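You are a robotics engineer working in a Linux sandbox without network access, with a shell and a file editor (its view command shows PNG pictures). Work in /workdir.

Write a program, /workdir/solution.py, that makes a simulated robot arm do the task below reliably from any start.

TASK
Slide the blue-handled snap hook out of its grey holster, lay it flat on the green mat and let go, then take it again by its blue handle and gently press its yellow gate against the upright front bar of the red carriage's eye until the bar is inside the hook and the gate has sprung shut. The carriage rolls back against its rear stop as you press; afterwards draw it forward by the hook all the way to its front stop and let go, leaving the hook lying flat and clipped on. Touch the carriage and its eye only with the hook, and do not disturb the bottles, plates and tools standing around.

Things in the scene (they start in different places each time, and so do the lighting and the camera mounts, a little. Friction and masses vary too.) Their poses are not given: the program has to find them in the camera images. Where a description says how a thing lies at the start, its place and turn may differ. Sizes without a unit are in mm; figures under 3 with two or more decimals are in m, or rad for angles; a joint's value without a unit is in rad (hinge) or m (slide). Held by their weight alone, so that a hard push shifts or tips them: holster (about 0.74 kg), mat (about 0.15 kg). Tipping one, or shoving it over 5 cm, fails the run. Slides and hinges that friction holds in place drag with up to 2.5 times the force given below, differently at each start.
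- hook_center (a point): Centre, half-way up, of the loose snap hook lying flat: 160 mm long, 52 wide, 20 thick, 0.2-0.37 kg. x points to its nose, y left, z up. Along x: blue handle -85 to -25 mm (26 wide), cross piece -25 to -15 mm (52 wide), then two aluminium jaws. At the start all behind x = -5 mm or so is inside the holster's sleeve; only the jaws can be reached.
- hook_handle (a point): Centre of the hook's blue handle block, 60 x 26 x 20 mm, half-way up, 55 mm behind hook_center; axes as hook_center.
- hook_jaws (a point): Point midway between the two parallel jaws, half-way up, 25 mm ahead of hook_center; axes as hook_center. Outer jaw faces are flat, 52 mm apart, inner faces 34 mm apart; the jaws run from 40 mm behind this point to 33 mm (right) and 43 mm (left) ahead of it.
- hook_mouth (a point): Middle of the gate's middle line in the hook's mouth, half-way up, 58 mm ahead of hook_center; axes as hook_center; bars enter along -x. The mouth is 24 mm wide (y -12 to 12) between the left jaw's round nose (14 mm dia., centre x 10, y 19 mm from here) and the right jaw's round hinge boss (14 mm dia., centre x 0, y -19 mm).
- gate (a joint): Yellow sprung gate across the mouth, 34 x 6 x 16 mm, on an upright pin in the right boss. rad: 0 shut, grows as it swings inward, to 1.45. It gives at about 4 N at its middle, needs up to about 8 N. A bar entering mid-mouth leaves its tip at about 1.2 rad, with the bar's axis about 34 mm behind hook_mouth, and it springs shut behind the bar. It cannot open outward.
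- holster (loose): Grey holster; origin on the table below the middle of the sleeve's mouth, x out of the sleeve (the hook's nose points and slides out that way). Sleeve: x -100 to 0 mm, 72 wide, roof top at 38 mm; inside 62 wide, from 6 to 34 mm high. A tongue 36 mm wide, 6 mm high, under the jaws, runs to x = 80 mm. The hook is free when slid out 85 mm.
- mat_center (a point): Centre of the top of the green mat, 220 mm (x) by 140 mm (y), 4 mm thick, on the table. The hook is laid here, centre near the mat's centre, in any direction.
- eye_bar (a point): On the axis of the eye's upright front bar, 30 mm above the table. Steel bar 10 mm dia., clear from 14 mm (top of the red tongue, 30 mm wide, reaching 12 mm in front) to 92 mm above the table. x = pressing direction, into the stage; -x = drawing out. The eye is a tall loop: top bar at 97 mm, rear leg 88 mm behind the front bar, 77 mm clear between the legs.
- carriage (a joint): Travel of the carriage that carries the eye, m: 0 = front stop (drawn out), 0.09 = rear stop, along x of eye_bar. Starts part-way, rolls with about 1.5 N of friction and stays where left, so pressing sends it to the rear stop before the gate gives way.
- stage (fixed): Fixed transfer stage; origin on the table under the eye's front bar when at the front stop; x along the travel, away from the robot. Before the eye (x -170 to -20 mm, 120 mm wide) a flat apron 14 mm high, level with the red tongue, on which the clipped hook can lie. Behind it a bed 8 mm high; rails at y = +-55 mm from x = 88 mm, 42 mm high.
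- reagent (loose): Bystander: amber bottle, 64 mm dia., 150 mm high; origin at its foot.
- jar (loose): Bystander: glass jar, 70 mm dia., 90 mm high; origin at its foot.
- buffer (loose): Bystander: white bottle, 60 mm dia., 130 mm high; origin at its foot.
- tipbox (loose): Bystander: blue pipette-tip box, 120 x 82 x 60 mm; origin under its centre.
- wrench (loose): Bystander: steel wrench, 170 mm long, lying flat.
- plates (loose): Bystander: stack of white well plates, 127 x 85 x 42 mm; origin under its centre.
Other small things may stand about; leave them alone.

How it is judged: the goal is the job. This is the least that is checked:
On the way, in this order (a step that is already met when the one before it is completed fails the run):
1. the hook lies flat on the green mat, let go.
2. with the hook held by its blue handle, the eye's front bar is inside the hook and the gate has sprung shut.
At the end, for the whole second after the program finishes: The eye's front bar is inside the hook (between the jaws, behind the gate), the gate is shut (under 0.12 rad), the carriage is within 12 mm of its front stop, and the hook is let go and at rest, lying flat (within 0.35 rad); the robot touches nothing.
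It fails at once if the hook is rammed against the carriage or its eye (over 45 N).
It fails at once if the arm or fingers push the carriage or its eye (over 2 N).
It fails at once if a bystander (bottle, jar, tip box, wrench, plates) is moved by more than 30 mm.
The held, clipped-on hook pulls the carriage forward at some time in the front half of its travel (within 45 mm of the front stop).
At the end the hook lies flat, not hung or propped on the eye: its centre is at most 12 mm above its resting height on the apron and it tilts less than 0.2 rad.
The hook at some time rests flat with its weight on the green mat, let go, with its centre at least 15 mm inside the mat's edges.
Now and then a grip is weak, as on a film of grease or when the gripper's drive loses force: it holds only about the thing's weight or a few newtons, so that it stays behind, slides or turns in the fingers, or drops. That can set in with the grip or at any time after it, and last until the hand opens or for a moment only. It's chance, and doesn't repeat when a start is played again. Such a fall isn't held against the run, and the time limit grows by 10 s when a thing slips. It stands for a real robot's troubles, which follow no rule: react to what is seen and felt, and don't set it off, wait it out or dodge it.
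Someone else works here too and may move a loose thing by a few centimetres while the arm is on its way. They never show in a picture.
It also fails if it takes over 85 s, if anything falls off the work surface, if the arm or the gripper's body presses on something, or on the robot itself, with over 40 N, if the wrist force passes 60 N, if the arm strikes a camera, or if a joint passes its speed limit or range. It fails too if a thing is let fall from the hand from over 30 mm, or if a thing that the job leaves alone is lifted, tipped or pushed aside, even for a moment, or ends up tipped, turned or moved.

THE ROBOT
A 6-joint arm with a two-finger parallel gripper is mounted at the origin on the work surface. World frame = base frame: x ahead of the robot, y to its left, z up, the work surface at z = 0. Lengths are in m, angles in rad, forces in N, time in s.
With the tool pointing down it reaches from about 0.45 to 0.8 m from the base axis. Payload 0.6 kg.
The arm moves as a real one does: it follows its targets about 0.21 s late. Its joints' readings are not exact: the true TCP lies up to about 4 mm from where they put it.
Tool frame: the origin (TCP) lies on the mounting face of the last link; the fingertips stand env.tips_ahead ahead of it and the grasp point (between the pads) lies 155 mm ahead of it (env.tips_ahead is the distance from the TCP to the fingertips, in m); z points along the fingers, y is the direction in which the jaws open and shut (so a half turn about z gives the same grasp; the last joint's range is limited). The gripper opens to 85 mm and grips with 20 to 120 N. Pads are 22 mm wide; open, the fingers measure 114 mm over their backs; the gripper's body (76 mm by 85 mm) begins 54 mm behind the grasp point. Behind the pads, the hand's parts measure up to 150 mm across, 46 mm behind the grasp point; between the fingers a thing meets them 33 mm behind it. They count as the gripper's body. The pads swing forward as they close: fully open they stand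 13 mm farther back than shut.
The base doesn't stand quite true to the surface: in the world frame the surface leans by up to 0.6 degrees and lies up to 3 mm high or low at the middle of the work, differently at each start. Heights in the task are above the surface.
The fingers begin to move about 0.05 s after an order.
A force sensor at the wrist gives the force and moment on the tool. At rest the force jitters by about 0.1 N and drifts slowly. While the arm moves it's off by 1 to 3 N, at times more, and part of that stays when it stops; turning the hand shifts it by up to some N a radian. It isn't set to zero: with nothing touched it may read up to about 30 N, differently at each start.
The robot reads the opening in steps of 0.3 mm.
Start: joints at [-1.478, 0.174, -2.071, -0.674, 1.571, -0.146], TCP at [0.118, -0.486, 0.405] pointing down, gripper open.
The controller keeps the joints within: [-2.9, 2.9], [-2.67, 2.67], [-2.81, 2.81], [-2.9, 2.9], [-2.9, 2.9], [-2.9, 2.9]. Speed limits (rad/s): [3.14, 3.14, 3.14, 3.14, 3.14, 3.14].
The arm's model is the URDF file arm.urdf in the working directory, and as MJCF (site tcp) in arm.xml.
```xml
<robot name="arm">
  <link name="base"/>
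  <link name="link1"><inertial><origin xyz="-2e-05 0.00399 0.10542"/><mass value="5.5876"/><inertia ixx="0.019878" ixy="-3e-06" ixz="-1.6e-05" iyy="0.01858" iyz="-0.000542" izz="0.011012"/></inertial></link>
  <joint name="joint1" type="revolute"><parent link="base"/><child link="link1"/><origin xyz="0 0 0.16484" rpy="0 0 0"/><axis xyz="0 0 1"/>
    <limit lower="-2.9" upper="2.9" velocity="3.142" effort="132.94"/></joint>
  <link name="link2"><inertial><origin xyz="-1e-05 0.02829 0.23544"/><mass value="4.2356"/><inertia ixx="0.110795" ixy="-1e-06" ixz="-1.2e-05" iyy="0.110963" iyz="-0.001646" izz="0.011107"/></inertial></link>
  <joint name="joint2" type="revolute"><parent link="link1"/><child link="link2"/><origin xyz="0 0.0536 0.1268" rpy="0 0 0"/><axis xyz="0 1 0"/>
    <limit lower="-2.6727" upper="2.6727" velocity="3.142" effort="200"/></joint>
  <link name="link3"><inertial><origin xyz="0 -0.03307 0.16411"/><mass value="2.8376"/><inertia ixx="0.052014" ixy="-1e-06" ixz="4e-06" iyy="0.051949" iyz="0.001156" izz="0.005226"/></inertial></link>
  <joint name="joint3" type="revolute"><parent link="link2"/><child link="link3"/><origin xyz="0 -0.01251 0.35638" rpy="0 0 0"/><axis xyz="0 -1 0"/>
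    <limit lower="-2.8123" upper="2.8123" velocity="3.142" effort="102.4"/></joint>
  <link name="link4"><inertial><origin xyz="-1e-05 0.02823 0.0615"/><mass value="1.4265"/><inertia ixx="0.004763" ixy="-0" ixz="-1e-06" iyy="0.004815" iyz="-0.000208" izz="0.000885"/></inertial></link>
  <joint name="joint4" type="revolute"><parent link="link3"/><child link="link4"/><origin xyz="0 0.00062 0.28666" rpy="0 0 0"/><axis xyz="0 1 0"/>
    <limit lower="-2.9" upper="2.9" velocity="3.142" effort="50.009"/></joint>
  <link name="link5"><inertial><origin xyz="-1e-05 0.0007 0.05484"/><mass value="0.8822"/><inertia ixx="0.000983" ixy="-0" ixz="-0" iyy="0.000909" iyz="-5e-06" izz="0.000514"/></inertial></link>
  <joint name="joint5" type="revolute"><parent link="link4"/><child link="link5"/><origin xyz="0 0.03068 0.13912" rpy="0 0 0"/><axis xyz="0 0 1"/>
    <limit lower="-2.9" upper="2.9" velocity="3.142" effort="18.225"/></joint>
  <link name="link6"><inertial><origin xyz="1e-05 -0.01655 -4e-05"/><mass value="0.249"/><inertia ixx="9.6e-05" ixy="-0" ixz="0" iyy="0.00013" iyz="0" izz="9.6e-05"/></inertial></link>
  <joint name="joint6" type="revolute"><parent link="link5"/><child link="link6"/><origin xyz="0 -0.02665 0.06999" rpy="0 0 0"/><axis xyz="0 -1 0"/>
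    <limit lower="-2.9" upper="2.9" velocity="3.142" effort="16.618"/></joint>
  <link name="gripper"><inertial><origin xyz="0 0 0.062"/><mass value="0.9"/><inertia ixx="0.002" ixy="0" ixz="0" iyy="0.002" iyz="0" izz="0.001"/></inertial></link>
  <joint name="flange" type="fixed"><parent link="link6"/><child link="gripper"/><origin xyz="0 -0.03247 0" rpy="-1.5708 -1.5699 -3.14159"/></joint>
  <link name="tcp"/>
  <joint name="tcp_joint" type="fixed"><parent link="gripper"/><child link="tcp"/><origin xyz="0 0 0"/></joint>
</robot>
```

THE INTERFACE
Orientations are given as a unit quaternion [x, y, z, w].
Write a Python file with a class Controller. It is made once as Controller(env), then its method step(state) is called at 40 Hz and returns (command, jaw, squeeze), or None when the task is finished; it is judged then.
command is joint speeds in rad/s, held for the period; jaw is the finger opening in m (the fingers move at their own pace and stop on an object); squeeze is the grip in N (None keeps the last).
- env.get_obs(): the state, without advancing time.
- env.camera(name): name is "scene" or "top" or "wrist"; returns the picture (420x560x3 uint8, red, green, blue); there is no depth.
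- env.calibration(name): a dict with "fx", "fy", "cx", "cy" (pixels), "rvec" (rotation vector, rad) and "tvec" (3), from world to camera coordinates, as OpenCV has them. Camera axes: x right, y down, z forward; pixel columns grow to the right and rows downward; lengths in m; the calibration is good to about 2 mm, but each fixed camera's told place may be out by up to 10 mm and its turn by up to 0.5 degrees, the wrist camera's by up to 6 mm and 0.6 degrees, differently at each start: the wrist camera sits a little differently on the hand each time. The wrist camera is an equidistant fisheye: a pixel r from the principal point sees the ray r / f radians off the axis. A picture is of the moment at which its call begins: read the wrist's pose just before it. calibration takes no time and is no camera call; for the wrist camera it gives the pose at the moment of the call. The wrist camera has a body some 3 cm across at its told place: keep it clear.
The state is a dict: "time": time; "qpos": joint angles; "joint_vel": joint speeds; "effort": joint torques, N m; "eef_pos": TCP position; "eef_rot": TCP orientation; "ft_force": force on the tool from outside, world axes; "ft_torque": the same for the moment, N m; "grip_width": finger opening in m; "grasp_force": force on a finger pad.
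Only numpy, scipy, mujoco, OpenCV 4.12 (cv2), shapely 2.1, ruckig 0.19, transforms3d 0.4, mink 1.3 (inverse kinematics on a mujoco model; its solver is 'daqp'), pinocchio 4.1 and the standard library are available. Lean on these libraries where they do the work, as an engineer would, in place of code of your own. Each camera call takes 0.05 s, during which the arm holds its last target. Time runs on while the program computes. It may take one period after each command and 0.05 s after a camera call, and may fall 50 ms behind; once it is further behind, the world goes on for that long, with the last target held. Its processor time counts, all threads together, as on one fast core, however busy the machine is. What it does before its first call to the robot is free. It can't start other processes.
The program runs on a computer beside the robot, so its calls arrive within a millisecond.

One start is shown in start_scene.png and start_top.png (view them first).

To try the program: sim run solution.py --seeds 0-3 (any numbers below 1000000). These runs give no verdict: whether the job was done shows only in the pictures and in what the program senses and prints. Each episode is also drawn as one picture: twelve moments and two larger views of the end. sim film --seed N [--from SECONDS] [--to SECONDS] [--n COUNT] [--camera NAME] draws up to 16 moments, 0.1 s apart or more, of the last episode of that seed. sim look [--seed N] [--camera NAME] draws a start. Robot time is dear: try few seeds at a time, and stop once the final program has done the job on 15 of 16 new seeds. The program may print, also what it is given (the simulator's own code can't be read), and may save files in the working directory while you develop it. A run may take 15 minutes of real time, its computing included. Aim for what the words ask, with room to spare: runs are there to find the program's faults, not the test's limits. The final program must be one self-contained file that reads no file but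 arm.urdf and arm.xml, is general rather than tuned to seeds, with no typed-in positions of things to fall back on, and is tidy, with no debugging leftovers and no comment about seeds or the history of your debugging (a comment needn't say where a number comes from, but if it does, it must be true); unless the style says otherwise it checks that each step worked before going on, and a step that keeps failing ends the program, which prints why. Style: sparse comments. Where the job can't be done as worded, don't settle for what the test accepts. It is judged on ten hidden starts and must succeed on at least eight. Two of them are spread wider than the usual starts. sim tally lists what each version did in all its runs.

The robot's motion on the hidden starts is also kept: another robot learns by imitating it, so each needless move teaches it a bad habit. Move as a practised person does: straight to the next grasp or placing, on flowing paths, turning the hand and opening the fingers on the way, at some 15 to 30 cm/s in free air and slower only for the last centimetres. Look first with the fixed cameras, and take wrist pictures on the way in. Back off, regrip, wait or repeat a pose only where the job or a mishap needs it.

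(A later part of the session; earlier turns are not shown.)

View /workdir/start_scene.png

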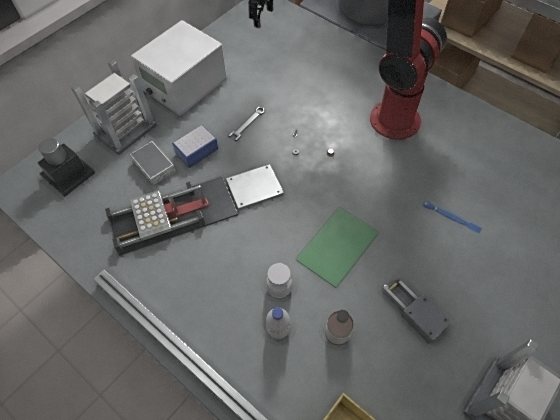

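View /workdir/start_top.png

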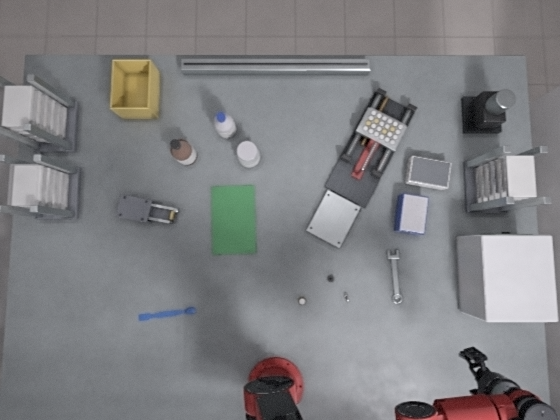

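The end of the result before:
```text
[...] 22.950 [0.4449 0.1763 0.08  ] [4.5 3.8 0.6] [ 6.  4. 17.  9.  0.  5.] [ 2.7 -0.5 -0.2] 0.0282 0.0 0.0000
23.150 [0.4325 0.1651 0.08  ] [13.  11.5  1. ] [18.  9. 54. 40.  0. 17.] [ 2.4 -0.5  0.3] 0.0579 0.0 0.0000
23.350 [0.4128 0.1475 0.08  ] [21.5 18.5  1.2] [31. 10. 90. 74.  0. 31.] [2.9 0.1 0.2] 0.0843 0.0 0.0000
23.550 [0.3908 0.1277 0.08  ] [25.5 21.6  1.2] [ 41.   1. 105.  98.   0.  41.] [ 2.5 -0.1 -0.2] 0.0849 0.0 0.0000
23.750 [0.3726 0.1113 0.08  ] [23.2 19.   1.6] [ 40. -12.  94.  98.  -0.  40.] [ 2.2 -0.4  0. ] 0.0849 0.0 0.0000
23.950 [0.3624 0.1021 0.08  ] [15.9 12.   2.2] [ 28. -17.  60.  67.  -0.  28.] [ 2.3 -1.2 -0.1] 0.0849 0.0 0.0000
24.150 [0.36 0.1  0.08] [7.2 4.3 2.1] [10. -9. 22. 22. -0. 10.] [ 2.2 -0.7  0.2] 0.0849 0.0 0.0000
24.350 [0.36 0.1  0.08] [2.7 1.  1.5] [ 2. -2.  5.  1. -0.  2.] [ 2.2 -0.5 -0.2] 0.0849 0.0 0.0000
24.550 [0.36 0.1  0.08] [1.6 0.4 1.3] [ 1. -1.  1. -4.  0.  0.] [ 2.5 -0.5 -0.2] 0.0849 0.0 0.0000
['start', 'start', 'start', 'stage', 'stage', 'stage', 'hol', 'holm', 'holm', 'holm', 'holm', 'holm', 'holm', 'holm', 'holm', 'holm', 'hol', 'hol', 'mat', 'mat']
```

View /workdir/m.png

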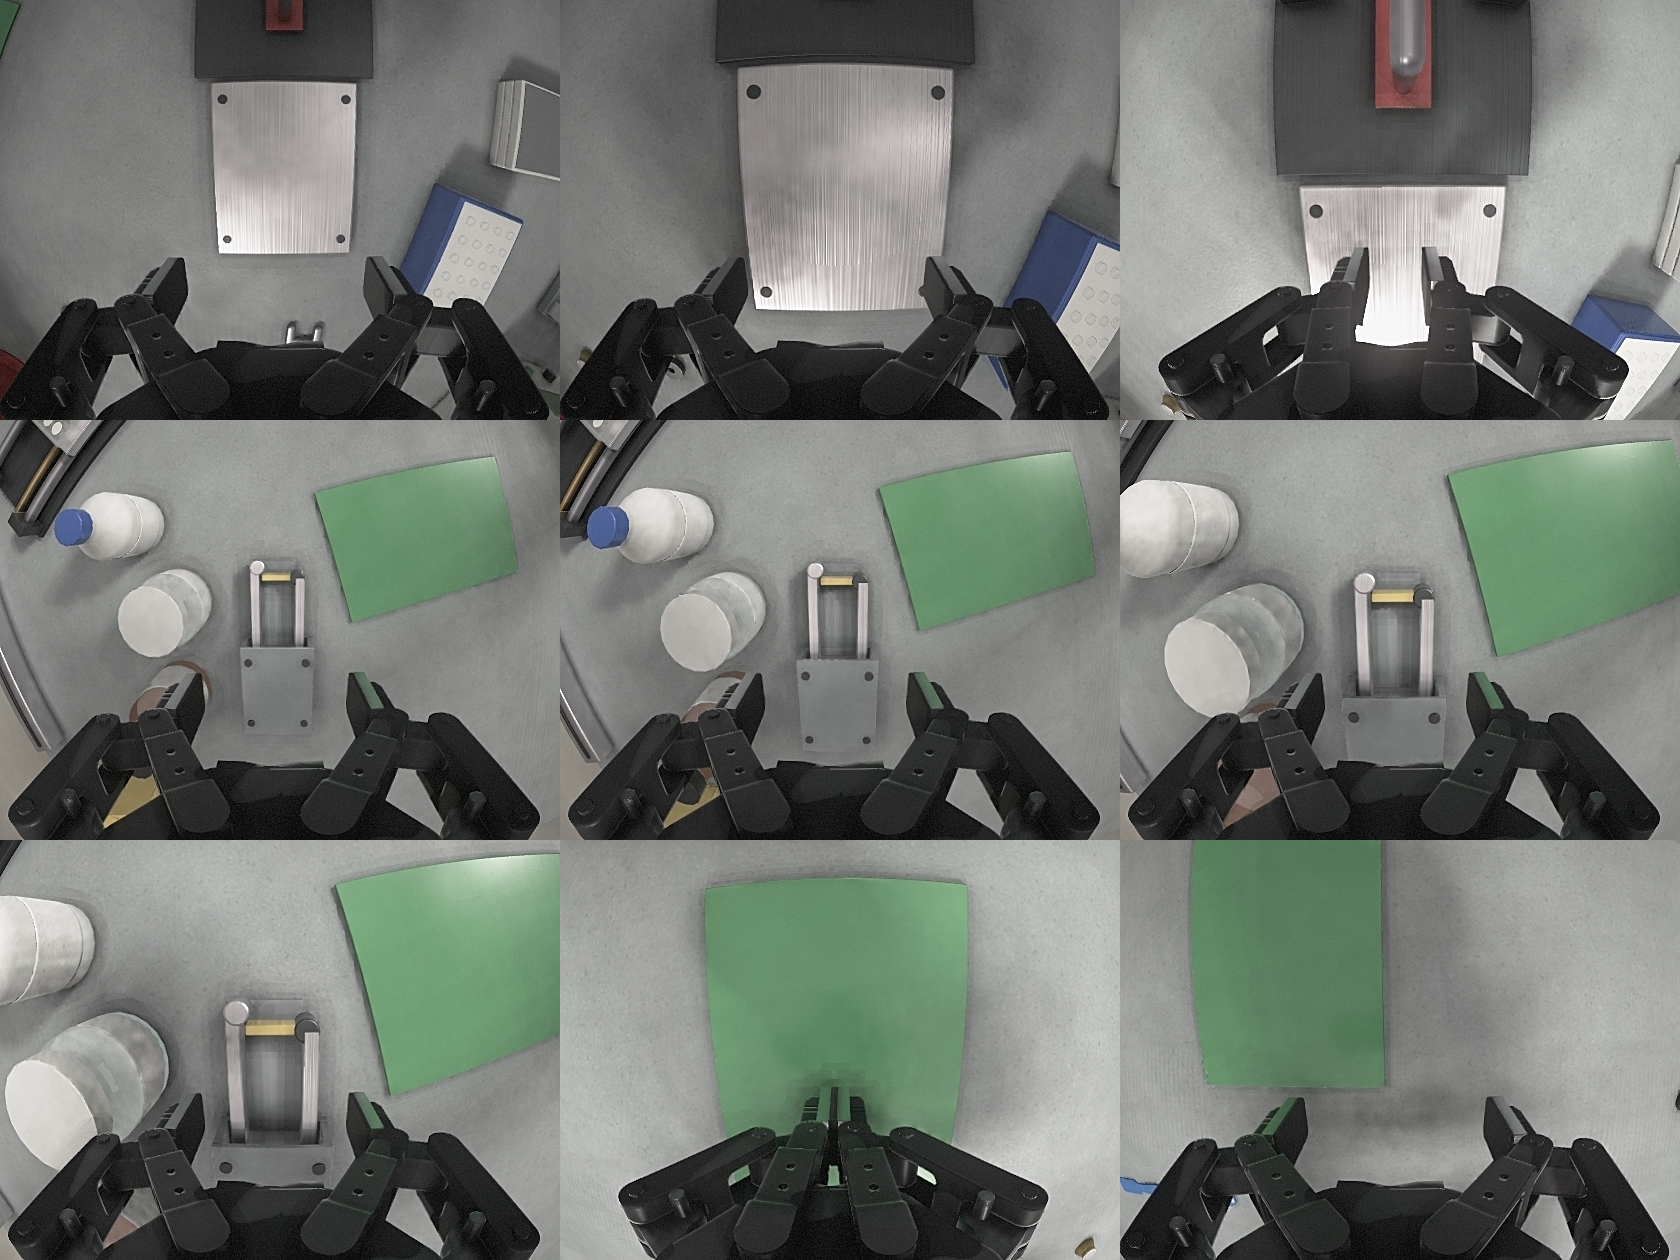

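```bash
cd /workdir; cat > t2.py <<'E'
import pickle,numpy as np,cv2
log,pics=pickle.load(open('data/p1.pkl','rb'))
for i in range(0,10): print(log[i][0]['time'],log[i][0]['qpos'].round(4))
Z=lambda a,f:cv2.resize(a[...,::-1],None,fx=f,fy=f,interpolation=cv2.INTER_CUBIC)
a=Z((255*(pics[2][2][240:340,110:440]/255.)**.6).astype(np.uint8),5)
b=Z(pics[-3][2][145:345,195:360],5); c=Z(pics[5][2][0:200,205:370],5)
cv2.imwrite('z.png',np.vstack([a,np.hstack([b,c])]))
E
python3 t2.py; for s in $(seq 0 11); do p=$(sim look --seed $s --camera wrist | cut -d' ' -f2); cp $p looks/wrist_$s.png; done
python3 -c "
import cv2,numpy as np
I=[cv2.resize(cv2.imread(f'looks/wrist_{i}.png')[220:380,100:460],None,fx=1.6,fy=1.6) for i in range(12)]
cv2.imwrite('m.png',np.vstack([np.hstack(I[i:i+3]) for i in range(0,12,3)]))"
```

View /workdir/z.png

View /workdir/m.png

```text
0.0 [-1.4783  0.1737 -2.0709 -0.6686  1.5708 -0.1462]
0.175 [-1.4783  0.1737 -2.0708 -0.6687  1.5707 -0.1462]
0.2 [-1.4783  0.1737 -2.0708 -0.6686  1.5708 -0.1461]
0.225 [-1.4784  0.1737 -2.0709 -0.6687  1.5707 -0.1462]
0.25 [-1.4783  0.1737 -2.071  -0.6694  1.5708 -0.1462]
0.275 [-1.4784  0.1737 -2.0712 -0.6708  1.5708 -0.1462]
0.3 [-1.4784  0.1736 -2.0715 -0.6727  1.5708 -0.1462]
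0.325 [-1.4784  0.1733 -2.0719 -0.6746  1.5708 -0.1462]
0.35 [-1.4784  0.1732 -2.0725 -0.6762  1.5708 -0.1462]
0.375 [-1.4783  0.1731 -2.0731 -0.6776  1.5708 -0.1464]
```

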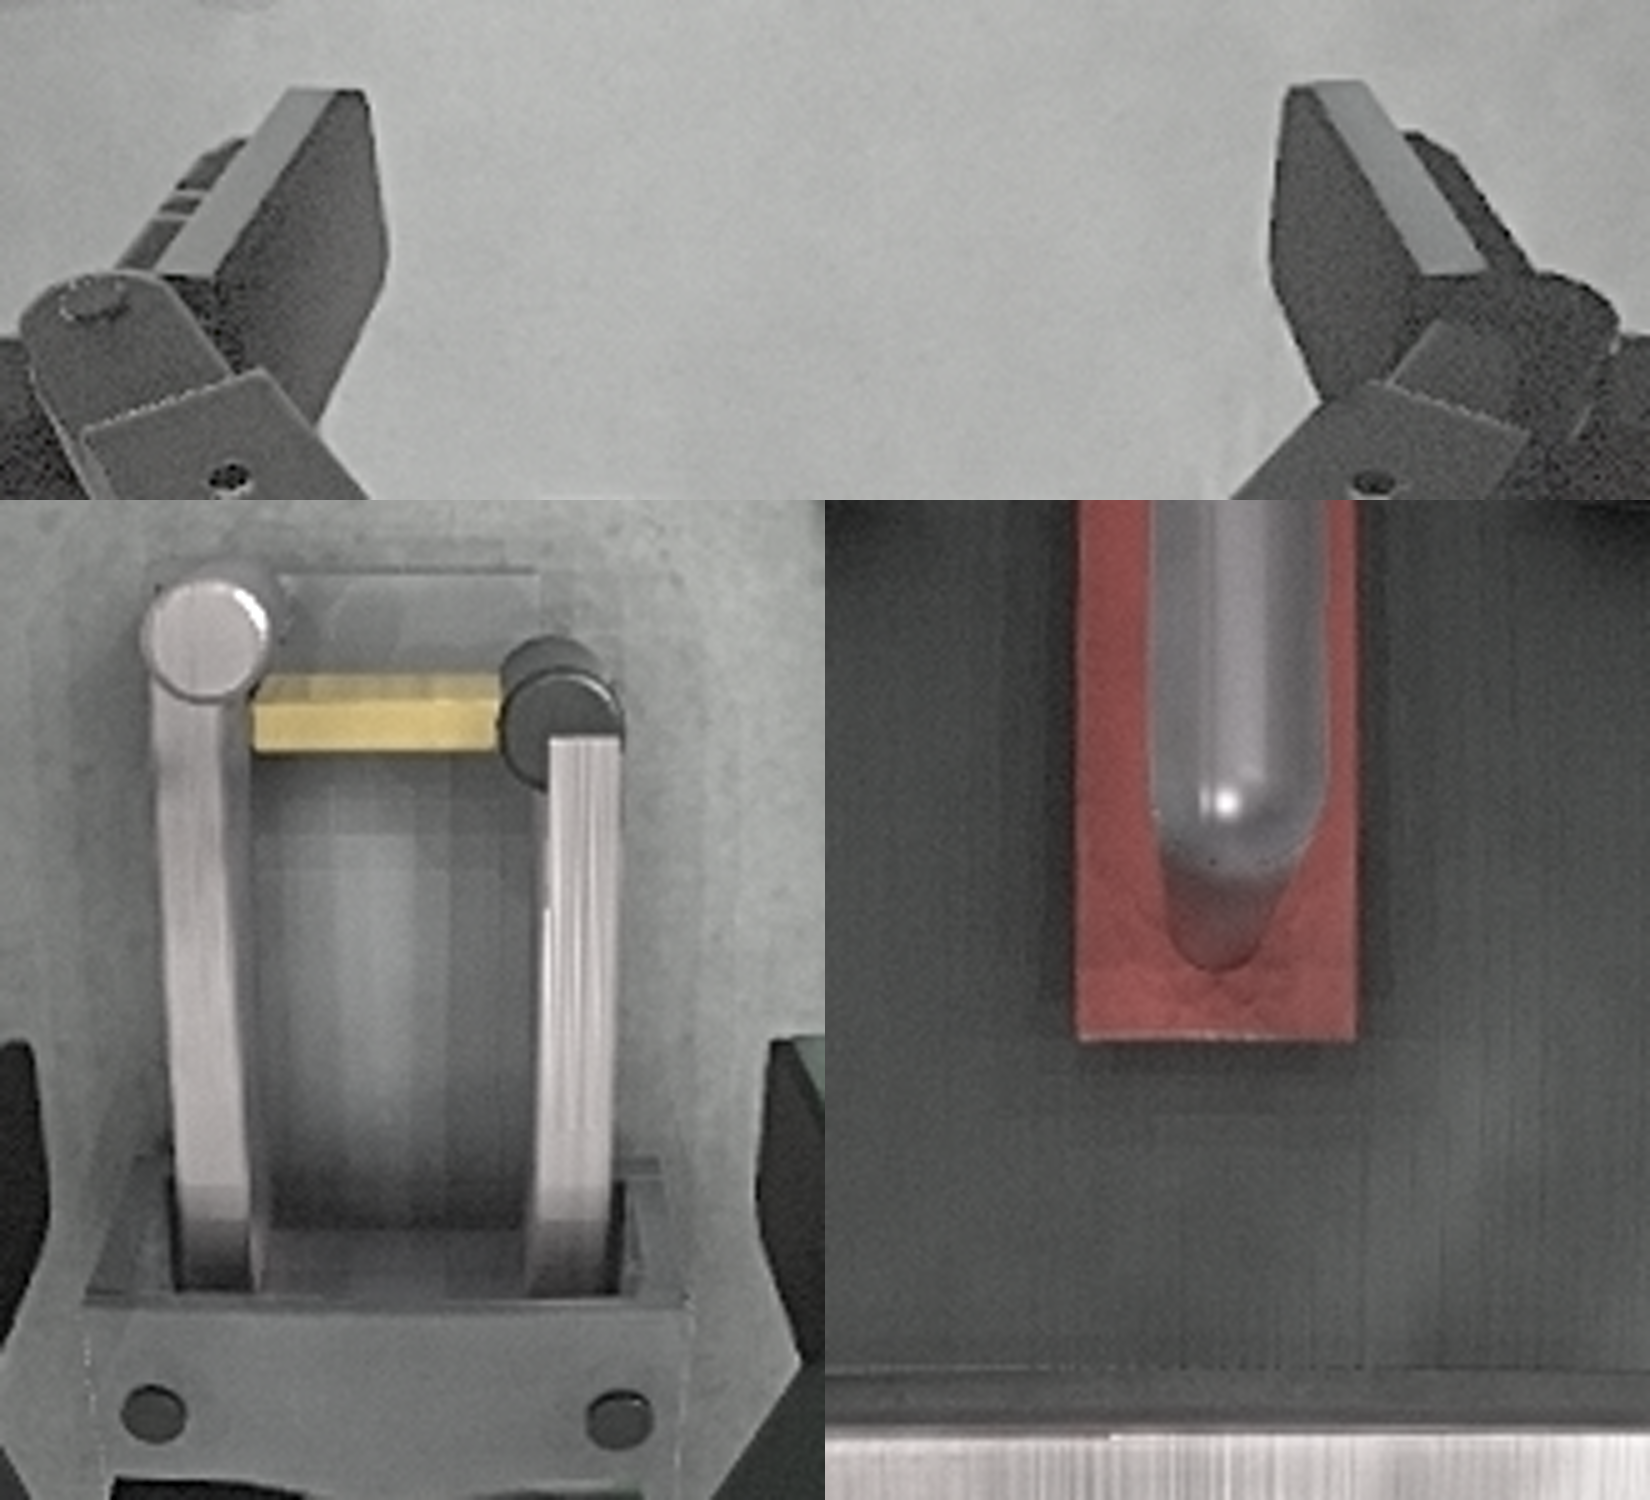

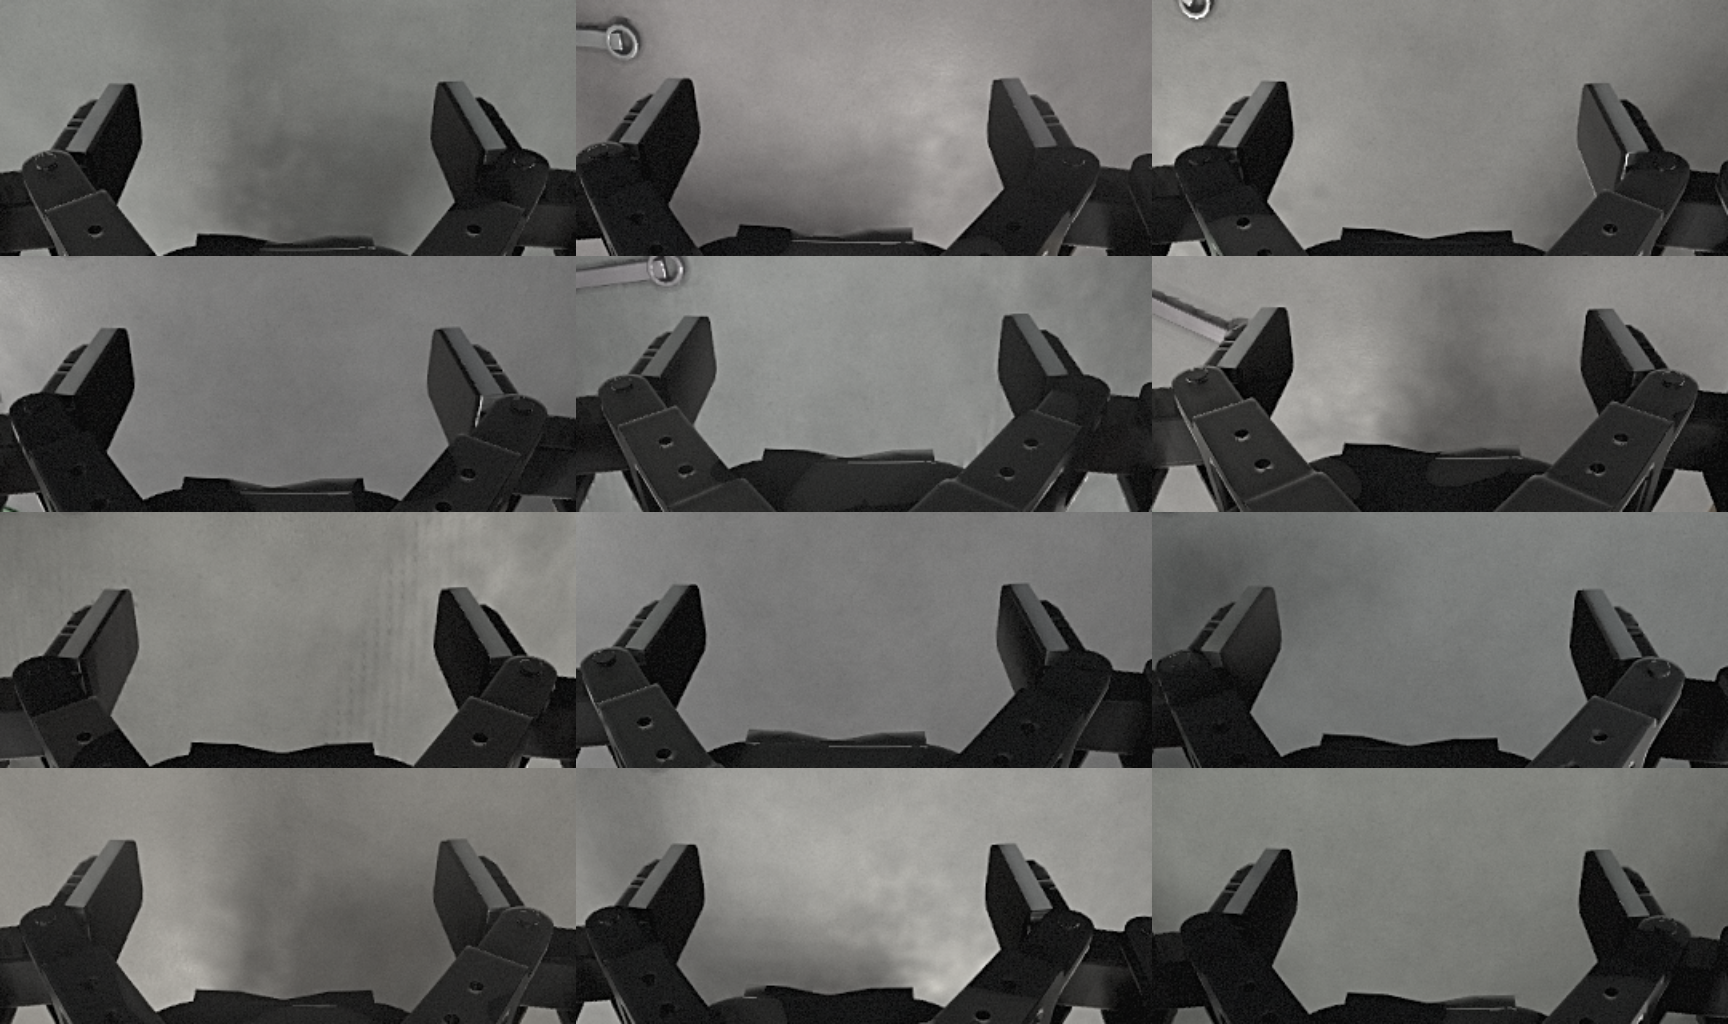

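```bash
cd /workdir; cat > t3.py <<'E'
import pickle,numpy as np,cv2
from scipy.spatial.transform import Rotation as R
from scipy.optimize import least_squares
np.set_printoptions(precision=2,suppress=True,linewidth=200)
log,pics=pickle.load(open('data/p1.pkl','rb'))
def cam(p):
    c=p[3];Rc=R.from_rotvec(c['rvec']).as_matrix(); return Rc.T,-Rc.T@c['tvec']
def ray(p,u,v):
    c=p[3]; a=np.array([(u-c['cx'])/c['fx'],(v-c['cy'])/c['fy']]); r=np.hypot(*a)
    return np.r_[a/r*np.sin(r),np.cos(r)] if p[1]=='wrist' else np.r_[a,1]
for p in pics[2:]:
    Rc,pc=cam(p);o=p[4];Rt=R.from_quat(o['eef_rot']).as_matrix(); print(p[0],Rt.T@(pc-o['eef_pos'])*1e3,R.from_matrix(Rt.T@Rc).as_rotvec()*1e3)
p=pics[2];Rc,pc=cam(p);o=p[4];Rt=R.from_quat(o['eef_rot']).as_matrix(); c0=Rt.T@(pc-o['eef_pos'])
for L,Rr in [((290,88),(1365,81)),((340,89),(1308,83)),((364,91),(1288,87)),((370,110),(1283,106)),((388,245),(1270,240)),((385,280),(1273,278)),((335,395),(1318,393))]:
    a,b=[Rt.T@Rc@ray(p,110+(U+.5)/5-.5,240+(V+.5)/5-.5) for U,V in (L,Rr)]
    a/=a[2];b/=b[2]; d=.0855/(b[1]-a[1]); print((c0+a*d)*1e3,(c0+b*d)*1e3)
def ortho(p,org,yaw,z,xr,yr,res):
    X,Y=np.meshgrid(np.arange(*xr,res),np.arange(yr[1],yr[0],-res))
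    P=np.stack([org[0]+X*np.cos(yaw)-Y*np.sin(yaw),org[1]+X*np.sin(yaw)+Y*np.cos(yaw),X*0+z],-1)
    Rc,pc=cam(p);Q=(P-pc)@Rc;c=p[3];r=np.hypot(Q[...,0],Q[...,1]);k=np.arctan2(r,Q[...,2])/r if p[1]=='wrist' else 1/Q[...,2]
    return cv2.remap(p[2],(Q[...,0]*k*c['fx']+c['cx']).astype('f'),(Q[...,1]*k*c['fy']+c['cy']).astype('f'),cv2.INTER_CUBIC)[...,::-1]
y=np.radians(27.8);org=np.array([.521,-.2315])+.095*np.array([np.cos(y),np.sin(y)])
cv2.imwrite('z.png',np.vstack([ortho(pics[i],org,y,z,(-.2,.4),(-.1,.1),.0005) for i,z in ((0,.01),(3,.014),(3,.008),(5,.008))]))
E
python3 t3.py
```

View /workdir/z.png

```text
start [73.02  3.84 31.42] [-230.19 -230.37 1557.59]
stage [73.03  3.84 31.42] [-230.22 -230.38 1557.58]
stage [73.01  3.86 31.41] [-230.23 -230.32 1557.64]
stage [73.01  3.85 31.42] [-230.26 -230.39 1557.65]
hol [73.    3.85 31.44] [-230.24 -230.38 1557.61]
holm [73.02  3.86 31.46] [-230.24 -230.31 1557.63]
holm [73.01  3.85 31.43] [-230.24 -230.41 1557.62]
holm [73.01  3.84 31.41] [-230.23 -230.45 1557.62]
holm [73.    3.85 31.43] [-230.2  -230.36 1557.57]
holm [73.03  3.85 31.44] [-230.2  -230.32 1557.63]
holm [72.99  3.88 31.47] [-230.28 -230.31 1557.59]
holm [73.    3.85 31.43] [-230.24 -230.4  1557.6 ]
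holm [73.    3.85 31.43] [-230.23 -230.4  1557.65]
holm [73.02  3.84 31.45] [-230.26 -230.39 1557.64]
hol [73.    3.83 31.39] [-230.19 -230.5  1557.59]
hol [73.    3.86 31.44] [-230.26 -230.39 1557.62]
mat [73.01  3.85 31.43] [-230.21 -230.43 1557.63]
mat [73.02  3.85 31.43] [-230.2  -230.38 1557.63]
[ 18.85 -42.09 144.28] [ 19.77  43.41 144.28]
[ 12.51 -42.71 157.65] [ 13.42  42.79 157.65]
[  9.36 -42.66 163.95] [ 10.09  42.84 163.95]
[  6.91 -42.65 164.95] [  7.66  42.85 164.95]
[ -7.58 -42.51 164.45] [ -6.56  42.99 164.45]
[-10.06 -42.47 161.91] [ -9.35  43.03 161.91]
[-10.89 -42.41 143.66] [-10.    43.09 143.66]
```

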